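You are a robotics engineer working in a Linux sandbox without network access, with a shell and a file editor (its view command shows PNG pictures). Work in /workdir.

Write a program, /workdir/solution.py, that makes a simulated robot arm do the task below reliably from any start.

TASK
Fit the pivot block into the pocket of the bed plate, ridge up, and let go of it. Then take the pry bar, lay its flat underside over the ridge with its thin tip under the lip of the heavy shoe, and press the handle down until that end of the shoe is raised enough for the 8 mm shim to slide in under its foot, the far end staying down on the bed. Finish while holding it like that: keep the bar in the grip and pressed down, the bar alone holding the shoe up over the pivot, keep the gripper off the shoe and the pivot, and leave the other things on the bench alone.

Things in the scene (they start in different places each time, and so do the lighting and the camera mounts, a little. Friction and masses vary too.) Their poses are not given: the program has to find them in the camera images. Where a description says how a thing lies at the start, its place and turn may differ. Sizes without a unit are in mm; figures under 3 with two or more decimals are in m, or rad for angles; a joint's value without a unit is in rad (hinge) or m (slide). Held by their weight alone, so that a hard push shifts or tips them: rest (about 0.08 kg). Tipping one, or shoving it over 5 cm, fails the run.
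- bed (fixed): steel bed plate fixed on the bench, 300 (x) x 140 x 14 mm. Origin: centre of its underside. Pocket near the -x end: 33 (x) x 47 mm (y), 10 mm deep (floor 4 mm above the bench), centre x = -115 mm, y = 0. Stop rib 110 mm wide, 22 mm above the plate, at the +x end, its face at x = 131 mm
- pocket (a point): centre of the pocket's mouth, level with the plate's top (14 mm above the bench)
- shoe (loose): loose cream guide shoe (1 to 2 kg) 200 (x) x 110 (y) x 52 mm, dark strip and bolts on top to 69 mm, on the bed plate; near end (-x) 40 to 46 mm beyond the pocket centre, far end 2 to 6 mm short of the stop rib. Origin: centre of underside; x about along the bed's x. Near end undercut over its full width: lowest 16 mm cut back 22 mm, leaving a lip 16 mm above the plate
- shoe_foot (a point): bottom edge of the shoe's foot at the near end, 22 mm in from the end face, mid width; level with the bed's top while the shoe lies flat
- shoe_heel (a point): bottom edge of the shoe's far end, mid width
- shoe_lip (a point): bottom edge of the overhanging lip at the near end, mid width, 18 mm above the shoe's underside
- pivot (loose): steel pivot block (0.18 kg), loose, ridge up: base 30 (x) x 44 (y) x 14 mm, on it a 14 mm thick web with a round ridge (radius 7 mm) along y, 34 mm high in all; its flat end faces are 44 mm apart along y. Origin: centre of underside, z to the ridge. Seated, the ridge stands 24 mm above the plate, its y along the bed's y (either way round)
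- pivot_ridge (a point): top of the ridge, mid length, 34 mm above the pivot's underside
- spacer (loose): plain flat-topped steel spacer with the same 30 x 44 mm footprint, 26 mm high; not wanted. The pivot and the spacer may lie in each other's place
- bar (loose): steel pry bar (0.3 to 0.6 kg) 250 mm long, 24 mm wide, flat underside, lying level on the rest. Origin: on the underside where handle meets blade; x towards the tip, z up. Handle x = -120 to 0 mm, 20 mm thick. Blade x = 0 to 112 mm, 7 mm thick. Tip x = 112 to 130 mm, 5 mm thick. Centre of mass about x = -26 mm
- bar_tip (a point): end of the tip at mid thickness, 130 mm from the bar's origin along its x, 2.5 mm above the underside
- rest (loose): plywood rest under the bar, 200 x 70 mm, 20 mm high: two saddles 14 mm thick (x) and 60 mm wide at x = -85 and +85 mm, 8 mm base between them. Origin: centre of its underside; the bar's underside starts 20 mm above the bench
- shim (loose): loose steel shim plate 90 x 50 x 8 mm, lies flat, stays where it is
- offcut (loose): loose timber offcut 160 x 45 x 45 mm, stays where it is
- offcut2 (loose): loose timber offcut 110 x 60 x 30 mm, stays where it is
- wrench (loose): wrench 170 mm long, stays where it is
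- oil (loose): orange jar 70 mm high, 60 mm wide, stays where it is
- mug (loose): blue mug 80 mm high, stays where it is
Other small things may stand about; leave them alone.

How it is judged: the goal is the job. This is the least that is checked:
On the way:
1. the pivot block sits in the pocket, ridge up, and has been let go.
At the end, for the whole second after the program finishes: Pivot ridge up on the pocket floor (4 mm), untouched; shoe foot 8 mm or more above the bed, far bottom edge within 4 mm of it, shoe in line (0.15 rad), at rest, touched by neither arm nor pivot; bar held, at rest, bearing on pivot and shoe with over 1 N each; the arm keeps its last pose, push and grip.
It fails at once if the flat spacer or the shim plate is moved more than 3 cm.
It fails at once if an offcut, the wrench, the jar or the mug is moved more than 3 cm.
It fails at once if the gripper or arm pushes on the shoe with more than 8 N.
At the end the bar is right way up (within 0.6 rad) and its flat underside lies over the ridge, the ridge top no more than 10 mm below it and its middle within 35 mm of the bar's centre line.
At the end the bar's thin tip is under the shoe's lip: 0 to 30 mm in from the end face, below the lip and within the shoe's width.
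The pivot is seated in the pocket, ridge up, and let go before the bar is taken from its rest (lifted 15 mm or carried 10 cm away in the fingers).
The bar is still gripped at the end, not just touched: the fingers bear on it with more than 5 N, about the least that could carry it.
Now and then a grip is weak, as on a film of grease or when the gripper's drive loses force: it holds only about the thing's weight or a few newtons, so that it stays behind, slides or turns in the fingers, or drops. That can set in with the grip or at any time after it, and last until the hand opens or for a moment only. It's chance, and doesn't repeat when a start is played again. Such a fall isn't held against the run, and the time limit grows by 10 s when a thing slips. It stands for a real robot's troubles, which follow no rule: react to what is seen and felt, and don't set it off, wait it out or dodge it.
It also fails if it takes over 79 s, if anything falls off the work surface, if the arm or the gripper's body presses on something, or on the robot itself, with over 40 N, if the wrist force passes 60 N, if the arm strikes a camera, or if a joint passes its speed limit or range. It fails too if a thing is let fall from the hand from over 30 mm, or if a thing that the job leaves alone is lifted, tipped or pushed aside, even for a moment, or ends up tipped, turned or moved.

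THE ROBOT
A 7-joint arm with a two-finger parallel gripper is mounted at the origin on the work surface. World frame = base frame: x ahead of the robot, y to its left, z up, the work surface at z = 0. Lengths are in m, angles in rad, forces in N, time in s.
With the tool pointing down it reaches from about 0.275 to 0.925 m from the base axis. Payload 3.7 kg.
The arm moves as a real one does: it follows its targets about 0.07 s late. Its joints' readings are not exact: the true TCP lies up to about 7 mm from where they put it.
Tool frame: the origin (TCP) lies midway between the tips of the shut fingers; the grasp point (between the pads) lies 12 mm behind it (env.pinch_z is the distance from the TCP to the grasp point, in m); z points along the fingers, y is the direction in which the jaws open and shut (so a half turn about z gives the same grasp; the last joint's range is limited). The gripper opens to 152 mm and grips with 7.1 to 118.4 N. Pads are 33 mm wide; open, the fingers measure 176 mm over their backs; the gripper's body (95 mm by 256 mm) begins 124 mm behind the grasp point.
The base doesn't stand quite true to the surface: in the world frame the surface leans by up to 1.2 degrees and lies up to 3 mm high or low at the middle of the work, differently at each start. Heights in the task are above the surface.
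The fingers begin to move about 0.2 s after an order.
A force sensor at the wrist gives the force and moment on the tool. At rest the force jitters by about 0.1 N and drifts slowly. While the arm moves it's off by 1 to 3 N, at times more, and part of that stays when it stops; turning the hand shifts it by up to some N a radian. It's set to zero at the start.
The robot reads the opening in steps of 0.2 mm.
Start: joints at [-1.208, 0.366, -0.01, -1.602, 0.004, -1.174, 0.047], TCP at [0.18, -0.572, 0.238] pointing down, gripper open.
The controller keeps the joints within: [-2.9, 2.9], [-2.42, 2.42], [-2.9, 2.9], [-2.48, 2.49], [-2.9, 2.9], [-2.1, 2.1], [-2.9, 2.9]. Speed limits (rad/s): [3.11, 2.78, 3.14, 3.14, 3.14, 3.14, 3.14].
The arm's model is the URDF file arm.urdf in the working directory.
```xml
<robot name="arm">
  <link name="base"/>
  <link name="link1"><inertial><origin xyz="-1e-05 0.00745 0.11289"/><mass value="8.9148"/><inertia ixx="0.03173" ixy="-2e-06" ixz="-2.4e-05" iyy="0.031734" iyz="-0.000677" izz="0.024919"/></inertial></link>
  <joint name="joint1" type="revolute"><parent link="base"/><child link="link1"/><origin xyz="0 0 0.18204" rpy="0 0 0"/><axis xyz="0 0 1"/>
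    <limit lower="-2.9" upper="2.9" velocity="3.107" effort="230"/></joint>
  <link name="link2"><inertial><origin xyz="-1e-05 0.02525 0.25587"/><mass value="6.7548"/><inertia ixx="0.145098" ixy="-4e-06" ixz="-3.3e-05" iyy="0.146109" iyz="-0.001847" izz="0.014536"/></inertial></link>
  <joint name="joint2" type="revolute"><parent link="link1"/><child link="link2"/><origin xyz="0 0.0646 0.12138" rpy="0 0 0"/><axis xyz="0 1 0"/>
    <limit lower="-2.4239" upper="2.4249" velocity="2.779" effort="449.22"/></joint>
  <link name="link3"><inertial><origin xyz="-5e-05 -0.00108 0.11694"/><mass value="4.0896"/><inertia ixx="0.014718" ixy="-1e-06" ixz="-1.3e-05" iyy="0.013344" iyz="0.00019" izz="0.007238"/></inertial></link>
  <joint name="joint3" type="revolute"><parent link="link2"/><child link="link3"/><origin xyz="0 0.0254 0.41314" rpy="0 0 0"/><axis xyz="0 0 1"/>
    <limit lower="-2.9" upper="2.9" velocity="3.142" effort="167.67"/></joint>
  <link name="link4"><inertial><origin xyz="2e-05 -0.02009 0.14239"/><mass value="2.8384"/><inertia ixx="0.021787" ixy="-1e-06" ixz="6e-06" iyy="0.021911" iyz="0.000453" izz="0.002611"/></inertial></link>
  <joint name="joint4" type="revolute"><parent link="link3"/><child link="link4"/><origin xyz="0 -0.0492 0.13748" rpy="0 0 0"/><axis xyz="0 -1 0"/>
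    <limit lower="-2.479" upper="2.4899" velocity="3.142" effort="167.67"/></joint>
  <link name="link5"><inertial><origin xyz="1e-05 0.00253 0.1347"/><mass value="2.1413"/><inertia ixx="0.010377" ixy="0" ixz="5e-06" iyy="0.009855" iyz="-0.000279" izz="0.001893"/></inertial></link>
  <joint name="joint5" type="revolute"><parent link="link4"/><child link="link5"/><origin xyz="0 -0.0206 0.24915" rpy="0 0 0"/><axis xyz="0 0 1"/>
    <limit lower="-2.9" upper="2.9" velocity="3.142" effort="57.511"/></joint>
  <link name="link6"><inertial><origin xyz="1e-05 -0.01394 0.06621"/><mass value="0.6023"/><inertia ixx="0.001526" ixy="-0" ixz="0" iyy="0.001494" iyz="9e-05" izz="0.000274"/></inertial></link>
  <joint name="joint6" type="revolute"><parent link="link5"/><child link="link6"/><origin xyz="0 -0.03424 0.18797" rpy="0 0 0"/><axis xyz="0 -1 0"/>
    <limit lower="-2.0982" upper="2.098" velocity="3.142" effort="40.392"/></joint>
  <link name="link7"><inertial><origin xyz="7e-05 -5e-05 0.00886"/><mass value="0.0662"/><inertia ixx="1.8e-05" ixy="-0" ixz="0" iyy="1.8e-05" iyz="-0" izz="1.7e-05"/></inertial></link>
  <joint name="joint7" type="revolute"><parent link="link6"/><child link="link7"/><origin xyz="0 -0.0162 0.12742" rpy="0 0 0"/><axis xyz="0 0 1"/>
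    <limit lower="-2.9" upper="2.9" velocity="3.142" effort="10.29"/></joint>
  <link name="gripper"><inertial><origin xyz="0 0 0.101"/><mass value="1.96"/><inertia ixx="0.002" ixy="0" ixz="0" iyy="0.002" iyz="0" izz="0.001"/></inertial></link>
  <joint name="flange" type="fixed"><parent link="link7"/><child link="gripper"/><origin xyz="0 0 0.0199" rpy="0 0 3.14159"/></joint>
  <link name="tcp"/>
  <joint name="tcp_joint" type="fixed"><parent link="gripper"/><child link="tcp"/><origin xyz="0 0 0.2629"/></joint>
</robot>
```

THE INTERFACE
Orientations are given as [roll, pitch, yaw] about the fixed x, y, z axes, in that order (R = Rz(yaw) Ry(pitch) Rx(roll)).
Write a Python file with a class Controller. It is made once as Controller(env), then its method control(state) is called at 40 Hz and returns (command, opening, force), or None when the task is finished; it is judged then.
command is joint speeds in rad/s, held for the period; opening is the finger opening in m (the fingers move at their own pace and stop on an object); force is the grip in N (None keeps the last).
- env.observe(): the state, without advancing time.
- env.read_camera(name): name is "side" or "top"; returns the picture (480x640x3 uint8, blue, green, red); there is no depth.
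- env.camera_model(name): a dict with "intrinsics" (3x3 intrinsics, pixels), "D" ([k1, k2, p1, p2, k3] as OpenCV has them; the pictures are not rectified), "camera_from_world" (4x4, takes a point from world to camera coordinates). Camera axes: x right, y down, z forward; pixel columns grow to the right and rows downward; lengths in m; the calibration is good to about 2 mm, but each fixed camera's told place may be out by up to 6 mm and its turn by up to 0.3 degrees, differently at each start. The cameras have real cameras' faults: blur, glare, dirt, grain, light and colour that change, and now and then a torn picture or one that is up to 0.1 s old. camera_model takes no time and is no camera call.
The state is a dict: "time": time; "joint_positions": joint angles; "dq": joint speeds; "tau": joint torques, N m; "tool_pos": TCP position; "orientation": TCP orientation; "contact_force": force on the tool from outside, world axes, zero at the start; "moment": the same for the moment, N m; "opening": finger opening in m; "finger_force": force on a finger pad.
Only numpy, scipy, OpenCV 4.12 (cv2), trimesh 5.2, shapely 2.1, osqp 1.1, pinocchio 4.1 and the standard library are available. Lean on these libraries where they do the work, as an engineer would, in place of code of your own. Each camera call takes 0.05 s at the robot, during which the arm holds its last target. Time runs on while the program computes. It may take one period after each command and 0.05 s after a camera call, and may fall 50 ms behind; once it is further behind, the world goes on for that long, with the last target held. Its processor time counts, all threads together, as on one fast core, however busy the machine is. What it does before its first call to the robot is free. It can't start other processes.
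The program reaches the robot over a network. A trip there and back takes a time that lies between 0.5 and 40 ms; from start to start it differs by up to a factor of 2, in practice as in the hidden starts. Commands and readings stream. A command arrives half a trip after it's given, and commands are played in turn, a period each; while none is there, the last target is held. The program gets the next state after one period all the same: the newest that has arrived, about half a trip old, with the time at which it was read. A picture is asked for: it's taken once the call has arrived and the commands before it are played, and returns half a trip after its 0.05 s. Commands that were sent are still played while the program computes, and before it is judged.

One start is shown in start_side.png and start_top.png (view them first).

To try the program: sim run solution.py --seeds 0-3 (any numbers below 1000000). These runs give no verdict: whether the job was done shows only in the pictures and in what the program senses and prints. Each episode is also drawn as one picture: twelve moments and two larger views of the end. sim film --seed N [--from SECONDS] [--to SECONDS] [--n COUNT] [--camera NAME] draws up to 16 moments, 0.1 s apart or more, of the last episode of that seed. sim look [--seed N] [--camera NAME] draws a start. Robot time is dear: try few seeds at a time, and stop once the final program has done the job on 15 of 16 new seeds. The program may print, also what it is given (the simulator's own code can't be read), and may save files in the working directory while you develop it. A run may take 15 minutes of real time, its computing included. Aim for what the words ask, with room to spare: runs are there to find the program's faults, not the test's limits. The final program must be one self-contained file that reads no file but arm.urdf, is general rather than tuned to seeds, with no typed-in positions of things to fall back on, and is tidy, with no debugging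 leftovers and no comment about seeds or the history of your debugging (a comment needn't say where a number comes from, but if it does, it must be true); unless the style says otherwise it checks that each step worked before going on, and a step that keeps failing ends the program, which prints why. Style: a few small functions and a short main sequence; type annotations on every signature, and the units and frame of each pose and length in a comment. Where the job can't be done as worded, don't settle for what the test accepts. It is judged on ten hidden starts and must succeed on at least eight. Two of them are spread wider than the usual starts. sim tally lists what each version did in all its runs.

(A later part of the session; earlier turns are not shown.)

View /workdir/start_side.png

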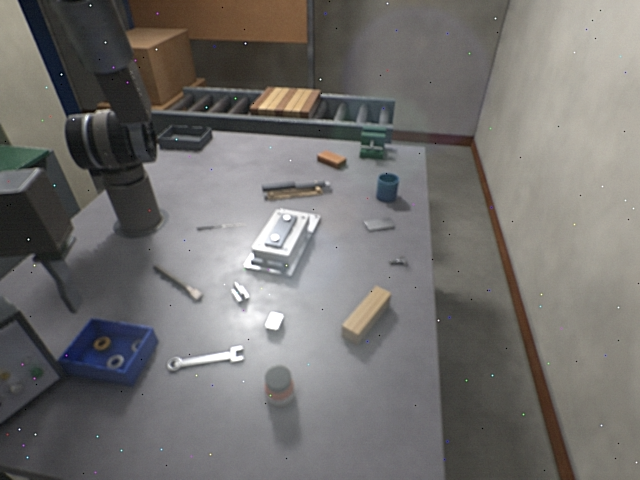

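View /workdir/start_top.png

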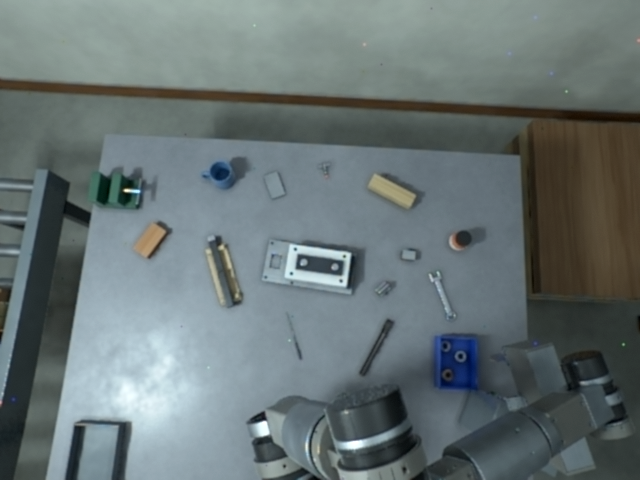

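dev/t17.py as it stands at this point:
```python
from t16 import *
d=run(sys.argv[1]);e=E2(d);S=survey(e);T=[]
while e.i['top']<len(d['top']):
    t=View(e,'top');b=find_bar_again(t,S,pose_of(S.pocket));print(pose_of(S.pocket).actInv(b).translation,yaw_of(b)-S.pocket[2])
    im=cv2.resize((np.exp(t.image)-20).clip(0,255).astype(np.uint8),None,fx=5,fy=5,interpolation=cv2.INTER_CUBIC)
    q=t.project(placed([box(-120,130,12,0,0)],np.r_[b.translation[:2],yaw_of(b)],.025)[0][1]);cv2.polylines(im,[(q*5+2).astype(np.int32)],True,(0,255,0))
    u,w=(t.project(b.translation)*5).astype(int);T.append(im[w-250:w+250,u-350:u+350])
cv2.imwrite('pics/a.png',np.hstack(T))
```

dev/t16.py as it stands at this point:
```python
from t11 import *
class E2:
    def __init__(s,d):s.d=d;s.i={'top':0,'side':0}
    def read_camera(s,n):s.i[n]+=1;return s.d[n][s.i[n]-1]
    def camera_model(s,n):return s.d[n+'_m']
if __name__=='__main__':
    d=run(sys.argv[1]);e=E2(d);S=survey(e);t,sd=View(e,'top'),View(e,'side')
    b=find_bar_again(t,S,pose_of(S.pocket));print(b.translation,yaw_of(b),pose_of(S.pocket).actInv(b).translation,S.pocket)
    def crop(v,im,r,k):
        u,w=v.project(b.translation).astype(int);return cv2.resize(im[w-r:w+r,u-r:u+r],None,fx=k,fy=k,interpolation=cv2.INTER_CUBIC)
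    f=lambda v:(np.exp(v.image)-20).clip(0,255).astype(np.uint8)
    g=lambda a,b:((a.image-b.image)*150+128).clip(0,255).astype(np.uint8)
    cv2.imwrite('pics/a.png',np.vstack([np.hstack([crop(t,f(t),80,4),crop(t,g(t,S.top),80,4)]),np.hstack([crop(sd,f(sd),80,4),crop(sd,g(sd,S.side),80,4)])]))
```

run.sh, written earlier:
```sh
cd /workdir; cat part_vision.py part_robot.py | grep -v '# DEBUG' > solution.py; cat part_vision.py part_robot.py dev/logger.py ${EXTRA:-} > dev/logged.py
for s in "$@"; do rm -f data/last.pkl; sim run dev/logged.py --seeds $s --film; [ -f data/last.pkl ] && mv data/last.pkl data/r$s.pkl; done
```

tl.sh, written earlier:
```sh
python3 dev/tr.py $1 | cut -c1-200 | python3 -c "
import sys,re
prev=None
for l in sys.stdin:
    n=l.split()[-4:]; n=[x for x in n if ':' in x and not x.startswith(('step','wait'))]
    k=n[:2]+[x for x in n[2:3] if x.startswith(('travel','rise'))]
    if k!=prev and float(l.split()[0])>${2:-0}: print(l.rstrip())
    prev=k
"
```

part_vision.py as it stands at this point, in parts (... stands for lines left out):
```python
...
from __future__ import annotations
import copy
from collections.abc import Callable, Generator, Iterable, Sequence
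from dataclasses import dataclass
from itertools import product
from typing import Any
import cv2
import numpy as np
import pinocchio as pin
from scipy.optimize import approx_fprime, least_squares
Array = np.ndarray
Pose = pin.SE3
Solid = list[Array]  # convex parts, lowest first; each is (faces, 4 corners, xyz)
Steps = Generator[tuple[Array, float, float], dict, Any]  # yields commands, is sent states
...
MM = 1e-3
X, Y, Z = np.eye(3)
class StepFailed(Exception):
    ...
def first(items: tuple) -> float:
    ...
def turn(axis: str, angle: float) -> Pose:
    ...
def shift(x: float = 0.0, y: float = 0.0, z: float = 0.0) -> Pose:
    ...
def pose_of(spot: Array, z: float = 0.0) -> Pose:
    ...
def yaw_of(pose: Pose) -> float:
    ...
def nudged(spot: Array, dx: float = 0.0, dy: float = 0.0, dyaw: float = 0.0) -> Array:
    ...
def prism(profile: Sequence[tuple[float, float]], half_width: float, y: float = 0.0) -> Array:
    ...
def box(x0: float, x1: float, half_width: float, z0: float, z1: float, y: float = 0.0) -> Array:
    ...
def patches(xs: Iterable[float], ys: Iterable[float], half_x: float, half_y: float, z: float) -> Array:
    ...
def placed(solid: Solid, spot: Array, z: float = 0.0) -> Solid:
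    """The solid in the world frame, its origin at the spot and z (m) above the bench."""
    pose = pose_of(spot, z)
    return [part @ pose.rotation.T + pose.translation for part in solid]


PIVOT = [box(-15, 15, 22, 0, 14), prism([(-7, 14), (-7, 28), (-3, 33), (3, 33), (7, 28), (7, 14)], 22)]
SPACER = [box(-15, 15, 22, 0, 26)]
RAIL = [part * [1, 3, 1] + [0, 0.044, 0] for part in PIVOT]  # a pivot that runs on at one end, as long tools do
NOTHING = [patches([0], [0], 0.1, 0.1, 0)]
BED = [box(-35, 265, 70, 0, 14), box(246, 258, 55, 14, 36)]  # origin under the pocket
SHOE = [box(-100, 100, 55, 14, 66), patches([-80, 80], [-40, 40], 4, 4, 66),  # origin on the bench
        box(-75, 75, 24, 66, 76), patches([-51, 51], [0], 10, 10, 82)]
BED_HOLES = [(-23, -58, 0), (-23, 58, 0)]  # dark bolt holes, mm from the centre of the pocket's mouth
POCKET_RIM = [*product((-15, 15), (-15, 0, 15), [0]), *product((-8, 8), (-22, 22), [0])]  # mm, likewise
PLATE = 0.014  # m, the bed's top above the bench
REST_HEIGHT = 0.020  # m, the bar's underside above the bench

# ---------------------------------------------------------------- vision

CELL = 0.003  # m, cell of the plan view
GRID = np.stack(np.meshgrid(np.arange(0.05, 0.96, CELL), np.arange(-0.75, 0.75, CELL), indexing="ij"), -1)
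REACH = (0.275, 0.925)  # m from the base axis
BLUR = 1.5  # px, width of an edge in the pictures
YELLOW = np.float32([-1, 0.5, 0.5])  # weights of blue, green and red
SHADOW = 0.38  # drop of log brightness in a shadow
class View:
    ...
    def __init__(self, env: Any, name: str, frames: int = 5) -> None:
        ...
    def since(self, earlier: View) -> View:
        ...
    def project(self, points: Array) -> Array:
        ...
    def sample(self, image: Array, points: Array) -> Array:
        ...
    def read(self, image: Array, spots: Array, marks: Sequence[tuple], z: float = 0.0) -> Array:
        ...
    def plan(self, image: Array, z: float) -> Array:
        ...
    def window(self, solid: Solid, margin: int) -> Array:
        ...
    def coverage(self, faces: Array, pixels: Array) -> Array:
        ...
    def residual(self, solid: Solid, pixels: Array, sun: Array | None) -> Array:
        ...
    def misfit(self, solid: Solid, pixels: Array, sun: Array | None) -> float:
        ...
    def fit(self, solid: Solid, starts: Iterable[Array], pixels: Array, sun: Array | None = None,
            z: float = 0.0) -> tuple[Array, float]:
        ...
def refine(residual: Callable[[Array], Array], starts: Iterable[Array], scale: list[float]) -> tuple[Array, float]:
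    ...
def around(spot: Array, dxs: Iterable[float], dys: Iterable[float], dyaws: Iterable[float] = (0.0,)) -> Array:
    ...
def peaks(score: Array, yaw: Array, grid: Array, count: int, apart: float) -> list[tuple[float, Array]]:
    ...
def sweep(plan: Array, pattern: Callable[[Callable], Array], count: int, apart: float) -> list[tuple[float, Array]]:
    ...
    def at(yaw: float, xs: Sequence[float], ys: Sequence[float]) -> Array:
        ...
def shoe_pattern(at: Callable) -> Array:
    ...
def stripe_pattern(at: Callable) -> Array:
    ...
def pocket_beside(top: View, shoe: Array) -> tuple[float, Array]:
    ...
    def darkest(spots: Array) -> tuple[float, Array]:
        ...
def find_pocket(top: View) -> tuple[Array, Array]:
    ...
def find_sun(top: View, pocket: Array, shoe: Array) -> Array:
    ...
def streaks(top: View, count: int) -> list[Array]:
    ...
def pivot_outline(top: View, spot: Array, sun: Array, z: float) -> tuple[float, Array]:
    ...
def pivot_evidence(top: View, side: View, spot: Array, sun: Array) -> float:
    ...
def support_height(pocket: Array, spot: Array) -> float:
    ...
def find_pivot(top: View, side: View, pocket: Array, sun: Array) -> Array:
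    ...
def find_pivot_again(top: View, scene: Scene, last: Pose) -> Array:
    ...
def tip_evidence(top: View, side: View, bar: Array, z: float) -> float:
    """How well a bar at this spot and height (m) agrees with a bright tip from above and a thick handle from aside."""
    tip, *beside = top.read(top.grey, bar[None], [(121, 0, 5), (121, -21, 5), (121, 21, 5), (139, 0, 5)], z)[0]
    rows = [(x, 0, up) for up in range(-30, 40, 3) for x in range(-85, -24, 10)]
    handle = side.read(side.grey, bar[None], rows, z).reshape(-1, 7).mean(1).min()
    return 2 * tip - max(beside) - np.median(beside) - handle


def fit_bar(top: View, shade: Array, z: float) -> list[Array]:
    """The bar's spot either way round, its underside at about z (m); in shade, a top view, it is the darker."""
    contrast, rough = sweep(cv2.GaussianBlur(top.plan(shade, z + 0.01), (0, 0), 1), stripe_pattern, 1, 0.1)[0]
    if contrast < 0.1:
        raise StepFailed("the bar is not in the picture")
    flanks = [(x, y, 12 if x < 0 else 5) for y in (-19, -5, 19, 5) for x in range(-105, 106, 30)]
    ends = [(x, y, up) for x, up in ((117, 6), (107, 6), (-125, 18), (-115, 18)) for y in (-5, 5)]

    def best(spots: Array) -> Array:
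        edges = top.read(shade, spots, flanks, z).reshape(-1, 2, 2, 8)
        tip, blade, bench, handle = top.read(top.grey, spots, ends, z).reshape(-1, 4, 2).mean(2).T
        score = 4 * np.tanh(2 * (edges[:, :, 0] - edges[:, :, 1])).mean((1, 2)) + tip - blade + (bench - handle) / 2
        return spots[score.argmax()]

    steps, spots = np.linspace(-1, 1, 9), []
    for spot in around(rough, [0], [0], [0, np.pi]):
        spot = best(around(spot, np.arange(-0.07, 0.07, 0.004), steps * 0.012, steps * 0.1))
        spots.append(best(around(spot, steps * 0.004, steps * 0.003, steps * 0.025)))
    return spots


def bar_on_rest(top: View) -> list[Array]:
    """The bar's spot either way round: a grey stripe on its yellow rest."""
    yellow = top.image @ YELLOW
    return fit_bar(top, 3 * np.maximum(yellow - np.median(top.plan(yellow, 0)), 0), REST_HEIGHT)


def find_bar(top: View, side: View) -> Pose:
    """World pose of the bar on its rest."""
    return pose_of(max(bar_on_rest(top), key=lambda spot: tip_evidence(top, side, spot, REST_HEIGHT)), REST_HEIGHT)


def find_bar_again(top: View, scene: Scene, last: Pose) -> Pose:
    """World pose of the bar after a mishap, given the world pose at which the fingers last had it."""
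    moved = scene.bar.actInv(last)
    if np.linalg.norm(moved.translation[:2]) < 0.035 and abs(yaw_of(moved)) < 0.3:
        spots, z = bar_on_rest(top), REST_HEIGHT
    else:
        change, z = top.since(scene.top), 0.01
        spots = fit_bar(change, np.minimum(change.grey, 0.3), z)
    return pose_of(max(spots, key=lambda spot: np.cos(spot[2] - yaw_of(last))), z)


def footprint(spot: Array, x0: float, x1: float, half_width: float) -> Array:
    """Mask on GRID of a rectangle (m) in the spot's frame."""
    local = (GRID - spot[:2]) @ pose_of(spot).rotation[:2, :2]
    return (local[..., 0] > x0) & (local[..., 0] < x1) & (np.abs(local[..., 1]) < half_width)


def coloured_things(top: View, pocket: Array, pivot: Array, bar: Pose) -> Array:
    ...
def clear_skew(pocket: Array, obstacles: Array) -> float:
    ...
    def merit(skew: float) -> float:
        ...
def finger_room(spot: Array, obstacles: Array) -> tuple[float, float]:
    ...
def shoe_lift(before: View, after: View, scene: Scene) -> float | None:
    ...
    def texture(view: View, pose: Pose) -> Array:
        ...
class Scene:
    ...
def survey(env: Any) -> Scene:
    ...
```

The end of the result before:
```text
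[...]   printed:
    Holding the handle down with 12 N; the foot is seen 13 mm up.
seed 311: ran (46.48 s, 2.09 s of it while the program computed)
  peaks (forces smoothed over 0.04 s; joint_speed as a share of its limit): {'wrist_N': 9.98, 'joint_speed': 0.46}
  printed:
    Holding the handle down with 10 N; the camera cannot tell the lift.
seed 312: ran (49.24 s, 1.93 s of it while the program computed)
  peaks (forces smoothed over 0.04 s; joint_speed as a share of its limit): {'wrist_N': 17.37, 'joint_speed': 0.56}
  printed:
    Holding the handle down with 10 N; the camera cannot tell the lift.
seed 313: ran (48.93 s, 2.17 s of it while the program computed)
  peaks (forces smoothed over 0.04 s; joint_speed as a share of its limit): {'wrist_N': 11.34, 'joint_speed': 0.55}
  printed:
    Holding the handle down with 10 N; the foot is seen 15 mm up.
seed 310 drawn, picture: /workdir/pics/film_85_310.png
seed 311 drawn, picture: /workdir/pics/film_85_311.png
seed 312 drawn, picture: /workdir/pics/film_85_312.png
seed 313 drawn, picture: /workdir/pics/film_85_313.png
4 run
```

```bash
cd /workdir && sim run solution.py --seeds 314-317; sim run solution.py --seeds 318-321; sim tally | tail -2
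```

```text
seed 314: ran (49.87 s, 1.88 s of it while the program computed)
  peaks (forces smoothed over 0.04 s; joint_speed as a share of its limit): {'wrist_N': 11.39, 'joint_speed': 0.49}
  printed:
    Holding the handle down with 9 N; the foot is seen 16 mm up.
seed 315: ran (63.97 s, 2.02 s of it while the program computed)
  peaks (forces smoothed over 0.04 s; joint_speed as a share of its limit): {'wrist_N': 14.39, 'joint_speed': 0.49}
  printed:
    Trying again: the grip is unsound, with 38 N at 13.8 mm.
    Holding the handle down with 10 N; the foot is seen 16 mm up.
seed 316: ran (49.12 s, 2.04 s of it while the program computed)
  peaks (forces smoothed over 0.04 s; joint_speed as a share of its limit): {'wrist_N': 12.77, 'joint_speed': 0.45}
  printed:
    Holding the handle down with 9 N; the foot is seen 16 mm up.
seed 317: ran (47.83 s, 1.91 s of it while the program computed)
  peaks (forces smoothed over 0.04 s; joint_speed as a share of its limit): {'wrist_N': 12.09, 'joint_speed': 0.44}
  printed:
    Holding the handle down with 10 N; the foot is seen 10 mm up.
seed 314 drawn, picture: /workdir/pics/film_89_314.png
seed 315 drawn, picture: /workdir/pics/film_89_315.png
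seed 316 drawn, picture: /workdir/pics/film_89_316.png
seed 317 drawn, picture: /workdir/pics/film_89_317.png
4 run
seed 318: ran (53.1 s, 1.92 s of it while the program computed)
  peaks (forces smoothed over 0.04 s; joint_speed as a share of its limit): {'wrist_N': 12.21, 'joint_speed': 0.59}
  printed:
    Holding the handle down with 9 N; the camera cannot tell the lift.
seed 319: ran (45.77 s, 1.94 s of it while the program computed)
  peaks (forces smoothed over 0.04 s; joint_speed as a share of its limit): {'wrist_N': 13.35, 'joint_speed': 0.6}
  printed:
    Holding the handle down with 12 N; the foot is seen 13 mm up.
seed 320: ran (70.4 s, 2.33 s of it while the program computed)
  peaks (forces smoothed over 0.04 s; joint_speed as a share of its limit): {'wrist_N': 11.45, 'joint_speed': 0.62}
  printed:
    Trying again: did not feel the ridge.
    Trying again: did not feel the bar.
    Stopped: did not feel the bar.
seed 321: ran (46.88 s, 2.05 s of it while the program computed)
  peaks (forces smoothed over 0.04 s; joint_speed as a share of its limit): {'wrist_N': 8.78, 'joint_speed': 0.59}
  printed:
    Holding the handle down with 10 N; the camera cannot tell the lift.
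seed 318 drawn, picture: /workdir/pics/film_93_318.png
seed 319 drawn, picture: /workdir/pics/film_93_319.png
seed 320 drawn, picture: /workdir/pics/film_93_320.png
seed 321 drawn, picture: /workdir/pics/film_93_321.png
4 run
version 20, solution.py: 4 runs, on seeds 300-303; peak wrist force 15 N, highest fall 0 mm, largest shift of a thing to be left alone 0 mm
version 21, solution.py as it stands: 12 runs, on seeds 310-321; peak wrist force 17 N, highest fall 2 mm, largest shift of a thing to be left alone 1 mm
```

View /workdir/pics/film_93_320.png

```bash
cd /workdir && sim film --seed 320 --from 24 --to 48 --n 12 --camera top
```

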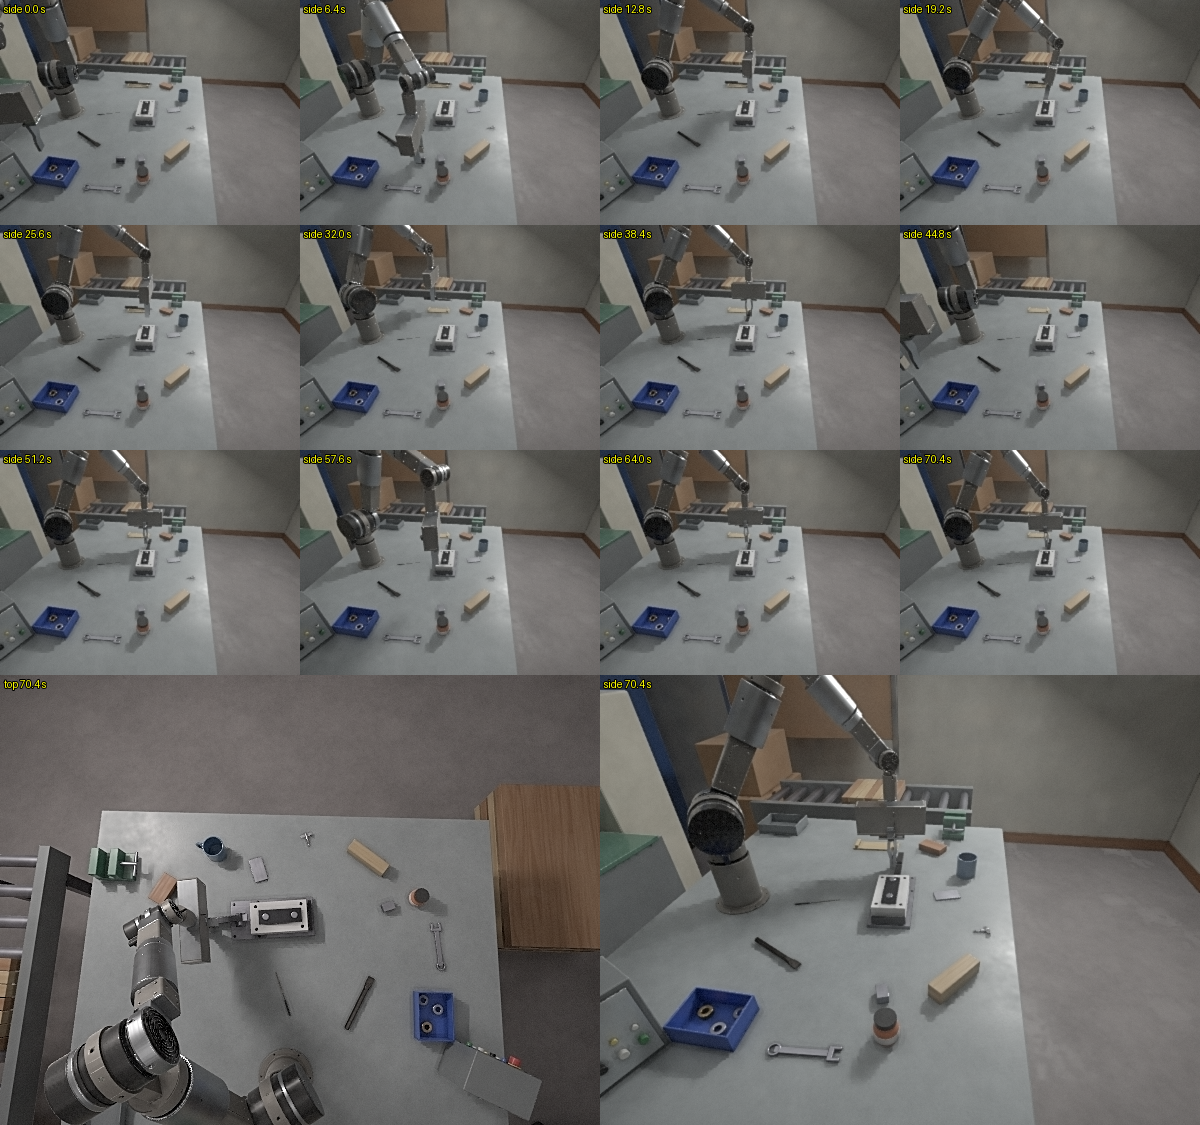

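```text
picture: /workdir/pics/part_3_320.png
```

```bash
cd /workdir && echo "end take_bar 330" > dev/fault.txt; EXTRA=dev/fault.py bash dev/run.sh 320; bash dev/tl.sh 320 5 | cut -c1-180
```

View /workdir/pics/part_3_320.png

```text
seed 320: ran (38.88 s, 2.32 s of it while the program computed)
  peaks (forces smoothed over 0.04 s; joint_speed as a share of its limit): {'wrist_N': 10.45, 'joint_speed': 0.55}
  printed:
    seat 0.009803292603005588 [ 0.0003  0.0001 -0.0098]
    offset [ 0.0041 -0.0011  0.0044] 25.025 [0.378  0.4748 0.02  ] 0.012499999999999999
    handle [ 0.1502 -0.4433 33.5824]
    Trying again: the grip is unsound, with 56 N at 23.8 mm.
    offset [ 0.0041 -0.0011  0.0044] 35.1 [0.378  0.4718 0.02  ] 0.0
    FAULT end 37.575
seed 320 drawn, picture: /workdir/pics/film_94_320.png
1 run
  5.42 p  491.7 -371.3   36.0 e   0.5  -2.0   2.0 F  -0.0   0.6  -2.0 M  0.04  0.00  0.00 o  54.0   0.0 fit_pivot:804 take_pivot:735 probe:650 wait:610
  7.28 p  492.5 -373.1   26.6 e  -0.8   0.0  -0.6 F   0.3  -0.5   0.0 M  0.03 -0.00  0.00 o  54.0   0.0 fit_pivot:804 take_pivot:736 fingers:676 step:601
  7.78 p  492.5 -373.1   26.6 e  -0.9   0.0  -0.6 F   0.1   0.2   0.0 M  0.01  0.07 -0.02 o  13.8  12.0 fit_pivot:804 take_pivot:744 fingers:676 step:601
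  8.20 p  492.5 -373.1   26.6 e  -0.9   0.0  -0.6 F   0.5   0.2   0.1 M  0.02 -0.00  0.01 o  19.0   0.0 fit_pivot:804 take_pivot:745 touch:666 probe:650
  9.88 p  491.9 -372.7   16.1 e  -0.7   0.2   1.1 F  -0.6   1.5  14.8 M  0.43  0.41 -0.00 o  19.0   7.5 fit_pivot:804 take_pivot:746 move:624 step:601
 10.05 p  491.4 -372.3   17.5 e  -0.2  -0.2   0.6 F   0.4  -0.1   0.2 M  0.04  0.01 -0.00 o  19.0   0.0 fit_pivot:804 take_pivot:747 grip:683 fingers:676
 10.40 p  492.2 -372.8   18.7 e  -1.0   0.3  -0.5 F   0.4   0.4  -1.6 M  0.03  0.01 -0.00 o  13.5  90.0 fit_pivot:806 feel_pocket:765 travel:639 rise:635
 11.12 p  493.4 -373.7  129.6 e  -2.1   1.1  -3.6 F   0.3  -0.4   0.3 M -0.01 -0.01  0.01 o  13.5  90.0 fit_pivot:806 feel_pocket:765 travel:640 move:624
 12.72 p  554.3  184.1  127.0 e  -0.1  -0.8  -1.0 F   0.4   0.6  -1.8 M  0.11  0.02 -0.01 o  13.5  90.0 fit_pivot:806 feel_pocket:765 travel:641 move:624
 13.43 p  557.2  186.2   53.3 e   0.4   0.9   4.1 F   0.8   0.7  -4.1 M  0.84 -0.65 -0.02 o  13.5  90.0 fit_pivot:806 feel_pocket:766 touch:666 probe:650
 15.85 p  557.5  187.2   41.5 e  -0.7   0.0   1.2 F   1.0  -0.7   2.5 M  0.21 -0.54  0.04 o  13.5  90.0 fit_pivot:806 feel_pocket:768 move:624 step:601
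 16.02 p  557.1  187.5   44.9 e  -0.4  -0.2   0.7 F   0.5  -0.2  -1.7 M  0.65 -0.53 -0.01 o  13.5  90.0 fit_pivot:806 feel_pocket:769 move:624 step:601
 16.48 p  516.7  176.3   47.5 e  -0.3  -0.6  -2.0 F  -2.0  -0.7  -1.0 M  0.58 -0.28 -0.06 o  13.5  90.0 fit_pivot:806 feel_pocket:770 probe:650 wait:610
 17.82 p  516.5  175.2   38.0 e  -0.5   0.3  -0.4 F   0.3  -0.1  -1.5 M  0.68 -0.58 -0.01 o  13.5  90.0 fit_pivot:806 feel_pocket:775 touch:666 probe:650
 18.95 p  515.1  186.3   37.8 e  -0.4  -1.2  -0.6 F   1.7  -5.6   0.4 M -1.10 -0.93  0.37 o  13.5  90.0 fit_pivot:806 feel_pocket:776 move:624 step:601
 19.12 p  515.2  183.5   38.2 e   0.3  -1.3   0.4 F  -0.0  -0.6  -1.8 M  0.67 -0.49 -0.03 o  13.5  90.0 fit_pivot:806 feel_pocket:777 touch:666 probe:650
 21.23 p  539.5  183.5   38.7 e  -1.1   0.3  -0.5 F  -4.0   1.1   1.4 M  0.58  1.21 -0.37 o  13.5  90.0 fit_pivot:806 feel_pocket:778 move:624 step:601
 21.45 p  538.0  183.6   45.4 e  -1.6  -0.3   1.2 F   0.6   0.0  -0.8 M  0.63 -0.52 -0.03 o  13.5  90.0 fit_pivot:807 seat_pivot:787 move:624 step:601
 22.15 p  534.5  181.8   43.1 e  -0.0   0.3  -3.0 F  -1.1  -0.9  -1.9 M -0.07  0.07 -0.01 o  13.5  90.0 fit_pivot:807 seat_pivot:788 touch:666 probe:650
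 24.55 p  534.6  181.8   24.3 e  -0.6  -0.0   1.1 F  -1.8  -1.2   9.7 M -0.06  0.46  0.02 o  13.5  90.0 fit_pivot:807 seat_pivot:792 fingers:676 step:601
 25.02 p  534.9  182.0   26.0 e  -0.9  -0.2  -0.6 F  -0.2   0.1  -0.1 M  0.05 -0.02 -0.01 o  24.0   0.0 pry:967 take_bar:863 rise:635 move:624
 25.73 p  536.4  182.3  129.6 e  -2.4  -0.5  -3.6 F   0.4  -0.1   2.3 M  0.04 -0.03 -0.00 o  24.0   0.0 pry:967 take_bar:867 travel:640 move:624
 26.98 p  351.0  474.8  107.7 e   1.1  -1.5  -0.7 F  -0.8   0.8  -0.3 M  0.12  0.08 -0.01 o   0.5   0.0 pry:967 take_bar:867 travel:641 move:624
 27.48 p  350.0  473.1   56.7 e   2.1   0.2   1.7 F  -0.4  -0.1  -2.8 M  0.02  0.06 -0.01 o   0.5   0.0 pry:967 take_bar:868 touch:666 probe:650
 29.25 p  351.9  473.8   47.7 e  -0.3  -0.7   1.1 F  -0.2  -1.4  12.4 M -0.26  0.24 -0.00 o   0.5   6.5 pry:967 take_bar:872 move:624 step:601
 29.43 p  350.9  473.7   50.0 e   0.6  -0.5   0.8 F   0.6  -0.4   0.4 M  0.02 -0.02 -0.02 o   0.5   0.0 pry:967 take_bar:873 fingers:676 step:601
 30.05 p  351.3  474.2   51.2 e   0.3  -1.1  -0.5 F  -0.4   0.5  -0.3 M  0.08  0.06 -0.01 o  49.8   0.0 pry:967 take_bar:875 move:624 step:601
 30.43 p  351.7  473.3   24.3 e   0.3   0.5   0.5 F  -0.1   0.1  -1.6 M  0.03  0.02 -0.01 o  50.0   0.0 pry:967 take_bar:878 fingers:676 step:601
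 30.88 p  351.5  473.1   22.6 e   0.4   0.6   2.2 F  -0.2   0.7   0.1 M  0.21  0.05 -0.01 o  24.0  14.9 pry:967 take_bar:880 grip:683 fingers:676
 31.18 p  351.7  473.4   23.4 e   0.2   0.4   1.4 F   0.2   0.5  -4.1 M  0.03  0.05 -0.01 o  23.8  55.9 withdraw:982 fingers:676 step:601
 31.65 p  352.2  474.2   25.3 e  -0.3  -0.4  -0.4 F  -0.0   0.1  -0.0 M  0.04  0.01  0.01 o  35.8   0.0 withdraw:984 travel:639 rise:635 move:624
 32.30 p  353.5  475.7  113.5 e  -1.6  -2.0  -3.5 F   0.2   0.2   2.0 M  0.07 -0.02 -0.01 o  35.8   0.0 withdraw:984 travel:640 move:624 step:601
 34.73 p  178.2 -572.9  288.6 e   1.8   1.1  -0.9 F   0.2   0.3   0.2 M  0.03 -0.06  0.02 o  35.8   0.0 withdraw:984 travel:641 move:624 step:601
 34.90 p  178.1 -572.9  289.2 e   1.9   1.1  -1.4 F  -0.2   0.3   0.4 M  0.01  0.00 -0.00 o  35.8   0.0 withdraw:985 wait:610 step:601
 35.10 p  178.7 -572.8  289.3 e   1.3   0.9  -1.5 F   0.1   0.6  -0.3 M  0.01 -0.05 -0.01 o  35.8   0.0 pry:967 take_bar:867 travel:640 move:624
```

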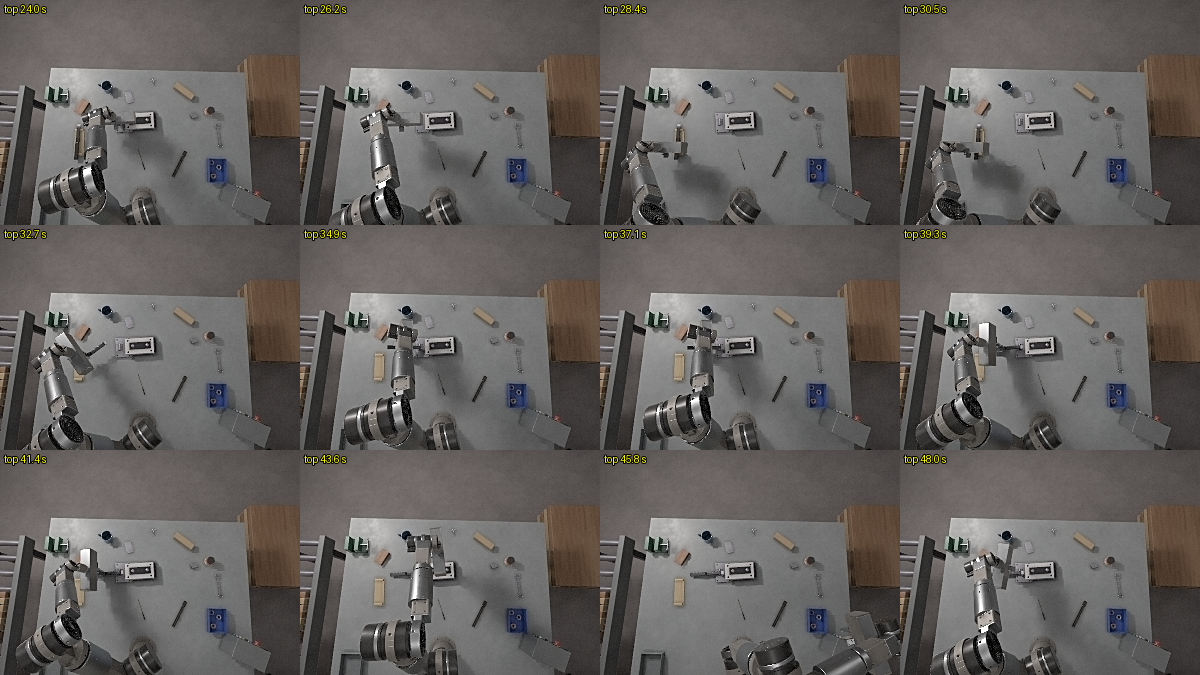

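```bash
cd /workdir && python3 dev/t17.py 320 >/dev/null; cp pics/a.png pics/b.png; echo "weak slide_in 30 end take_bar 200" > dev/fault.txt; EXTRA=dev/fault.py bash dev/run.sh 320; python3 dev/t17.py 320; sim film --seed 320 --from 33 --to 37 --n 4 --camera side >/dev/null; python3 - <<'E'
import sys;sys.path.insert(0,'dev')
from t16 import *
d=run(320);e=E2(d);S=survey(e);t=View(e,'top');b=S.bar
def cr(im,c):
    u,w=(t.project(c)*5).astype(int);return im[w-250:w+250,u-350:u+350]
im=cv2.resize((np.exp(S.top.image)-20).clip(0,255).astype(np.uint8),None,fx=5,fy=5,interpolation=cv2.INTER_CUBIC)
q=t.project(placed([box(-120,130,12,0,0)],np.r_[b.translation[:2],yaw_of(b)],.027)[0][1]);cv2.polylines(im,[(q*5+2).astype(np.int32)],True,(0,255,0))
ch=cv2.resize(((t.image-S.top.image)*150+128).clip(0,255).astype(np.uint8),None,fx=5,fy=5)
a=cv2.imread('pics/a.png')[:,:700]
cv2.imwrite('pics/a.png',np.hstack([cr(im,b.translation),a,cr(ch,(pose_of(S.pocket)*shift(-.11)).translation)]))
E
```

View /workdir/pics/a.png

```text
seed 320: ran (54.33 s, 3.72 s of it while the program computed)
  peaks (forces smoothed over 0.04 s; joint_speed as a share of its limit): {'wrist_N': 11.06, 'joint_speed': 0.61}
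  printed:
    seat 0.009817687462498333 [ 0.0003  0.0001 -0.0098]
    offset [ 0.0041 -0.001   0.0044] 26.45 [0.378  0.4748 0.02  ] 0.012499999999999999
    handle [ 0.1978 -0.4785 33.594 ]
    gap -0.00015556399523847936
    FAULT weak 38.375
    Trying again: the grip is unsound, with 7 N at 24.0 mm.
    offset [ 0.0041 -0.001   0.0044] 47.65 [0.4988 0.2619 0.01  ] -1.4733897417550106
    FAULT end 53.025
seed 320 drawn, picture: /workdir/pics/film_95_320.png
1 run
[-0.0814052  -0.02419007  0.01      ] -6.2691460726105355
```

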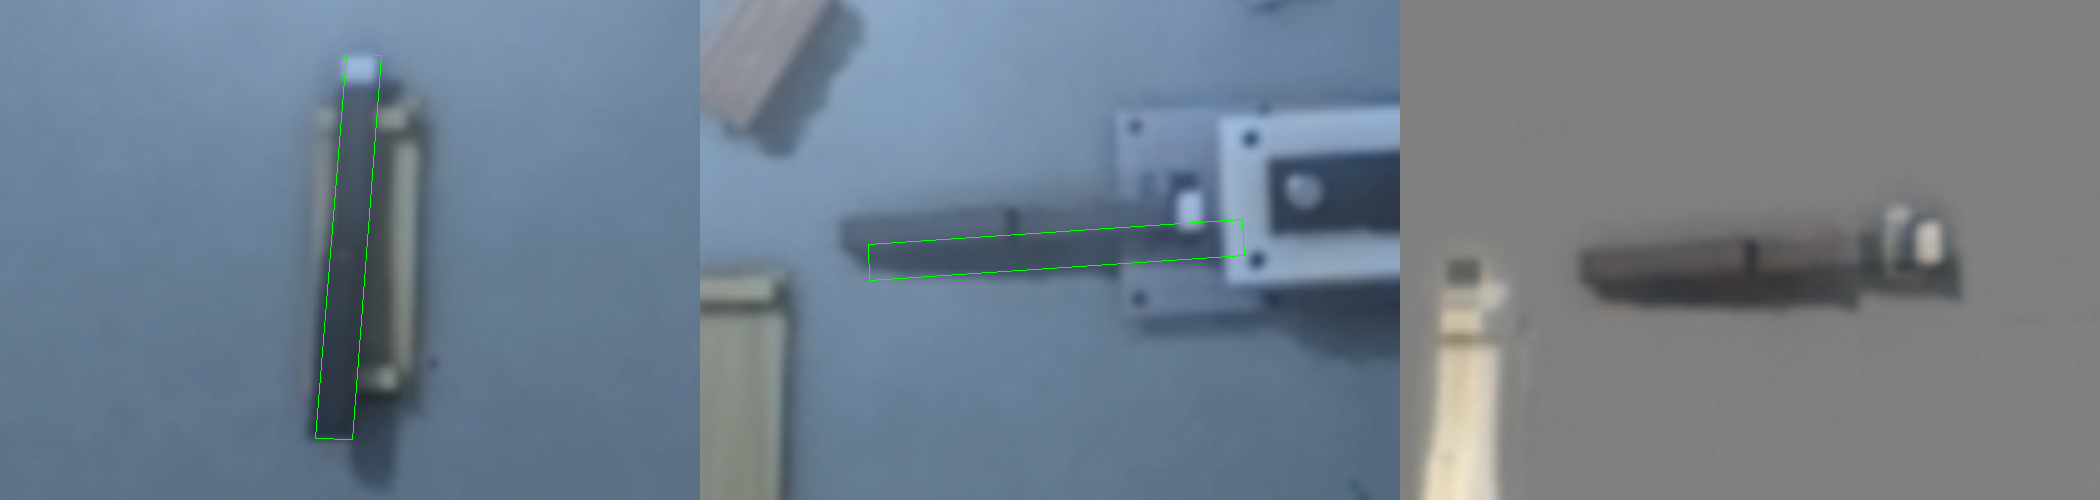

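```bash
cd /workdir && python3 - <<'E'
s=open('part_vision.py').read()
def rep(a,b):
    global s
    assert s.count(a)==1,a
    s=s.replace(a,b)
rep("BED_HOLES = ","BAR = [box(112, 130, 12, 0, 5), box(0, 112, 12, 0, 7), box(-120, 0, 12, 0, 20)]\nBED_HOLES = ")
a=s.index('def fit_bar');b=s.index('    flanks = [')
s=s[:a]+'''def find_stripe(top: View, shade: Array) -> Array:
    """Rough spot, either way round, of the best bar-sized dark stripe in shade, a picture from the top camera."""
    contrast, spot = sweep(cv2.GaussianBlur(top.plan(shade, 0.03), (0, 0), 1), stripe_pattern, 1, 0.1)[0]
    if contrast < 0.1:
        raise StepFailed("the bar is not in the picture")
    return spot


def bar_on_rest(top: View) -> list[Array]:
    """The bar's spot either way round: a grey stripe on its yellow rest."""
    yellow = top.image @ YELLOW
    shade = 3 * np.maximum(yellow - np.median(top.plan(yellow, 0)), 0)
'''+s[b:]
rep("top.read(shade, spots, flanks, z)","top.read(shade, spots, flanks, REST_HEIGHT)")
rep("top.read(top.grey, spots, ends, z)","top.read(top.grey, spots, ends, REST_HEIGHT)")
rep("    for spot in around(rough, [0], [0], [0, np.pi]):","    for spot in around(find_stripe(top, shade), [0], [0], [0, np.pi]):")
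a=s.index('def bar_on_rest',s.index('def bar_on_rest')+5);b=s.index('def find_bar(')
s=s[:a]+'''def bar_astray(change: View, sun: Array, heading: float) -> Array:
    """Spot of a bar that is new in a top view, flat or with its tip propped up, within 90 degrees of heading (rad)."""
    rough = find_stripe(change, np.minimum(change.grey, 0.3))
    rough = nudged(rough, dyaw=np.pi * (np.cos(rough[2] - heading) < 0))
    pixels = change.window(placed([box(-175, 185, 45, 0, 30)], rough), 1)[:, ::2]
    starts, fits = around(rough, np.linspace(-0.05, 0.05, 11), np.linspace(-0.024, 0.024, 5)), []
    for pitch in (0.0, -0.15):
        prop = shift(-0.12) * turn("y", pitch) * shift(0.12)
        fits.append(change.fit([part @ prop.rotation.T + prop.translation for part in BAR], starts, pixels, sun))
    return min(fits, key=lambda fit: fit[1])[0]


'''+s[b:]
a=s.index('        spots, z = bar_on_rest');b=s.index('def footprint')
s=s[:a]+'''        return pose_of(max(bar_on_rest(top), key=lambda spot: np.cos(spot[2] - yaw_of(last))), REST_HEIGHT)
    return pose_of(bar_astray(top.since(scene.top), scene.sun, yaw_of(last)), 0.01)


'''+s[b:]
open('part_vision.py','w').write(s)
E
cat > dev/t17.py <<'E'
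from t16 import *
T=[]
for s in sys.argv[1:]:
  d=run(s);e=E2(d);S=survey(e)
  while e.i['top']<len(d['top']):
    t=View(e,'top');t0=time.process_time();b=find_bar_again(t,S,pose_of(S.pocket));print(s,pose_of(S.pocket).actInv(b).translation,yaw_of(pose_of(S.pocket).actInv(b)),time.process_time()-t0)
    im=cv2.resize((np.exp(t.image)-20).clip(0,255).astype(np.uint8),None,fx=5,fy=5,interpolation=cv2.INTER_CUBIC)
    q=t.project(placed([box(-120,130,12,0,0)],np.r_[b.translation[:2],yaw_of(b)],.03)[0][1]);cv2.polylines(im,[(q*5+2).astype(np.int32)],True,(0,255,0))
    u,w=(t.project(b.translation)*5).astype(int);T.append(im[w-150:w+150,u-300:u+300])
T+=[0*T[0]]*2
cv2.imwrite('pics/a.png',np.vstack([np.hstack(T[i:i+3]) for i in range(0,len(T)-2,3)]))
E
OPENBLAS_NUM_THREADS=1 python3 dev/t17.py 7 8 121 320
```

View /workdir/pics/a.png

```text
7 [-0.13803728 -0.00586266  0.01      ] 0.05471014776017125 0.19582428100000016
7 [-0.13300517 -0.00671099  0.01      ] 0.023797055958613793 0.20890560699999972
8 [-0.07237494 -0.00308587  0.01      ] 0.0012038360917845177 0.18444304899999953
121 [-0.11488501 -0.00830772  0.01      ] 0.03800970279184667 0.18078711300000005
320 [-0.11425216 -0.00230493  0.01      ] 0.012055605095569358 0.1895023380000005
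```

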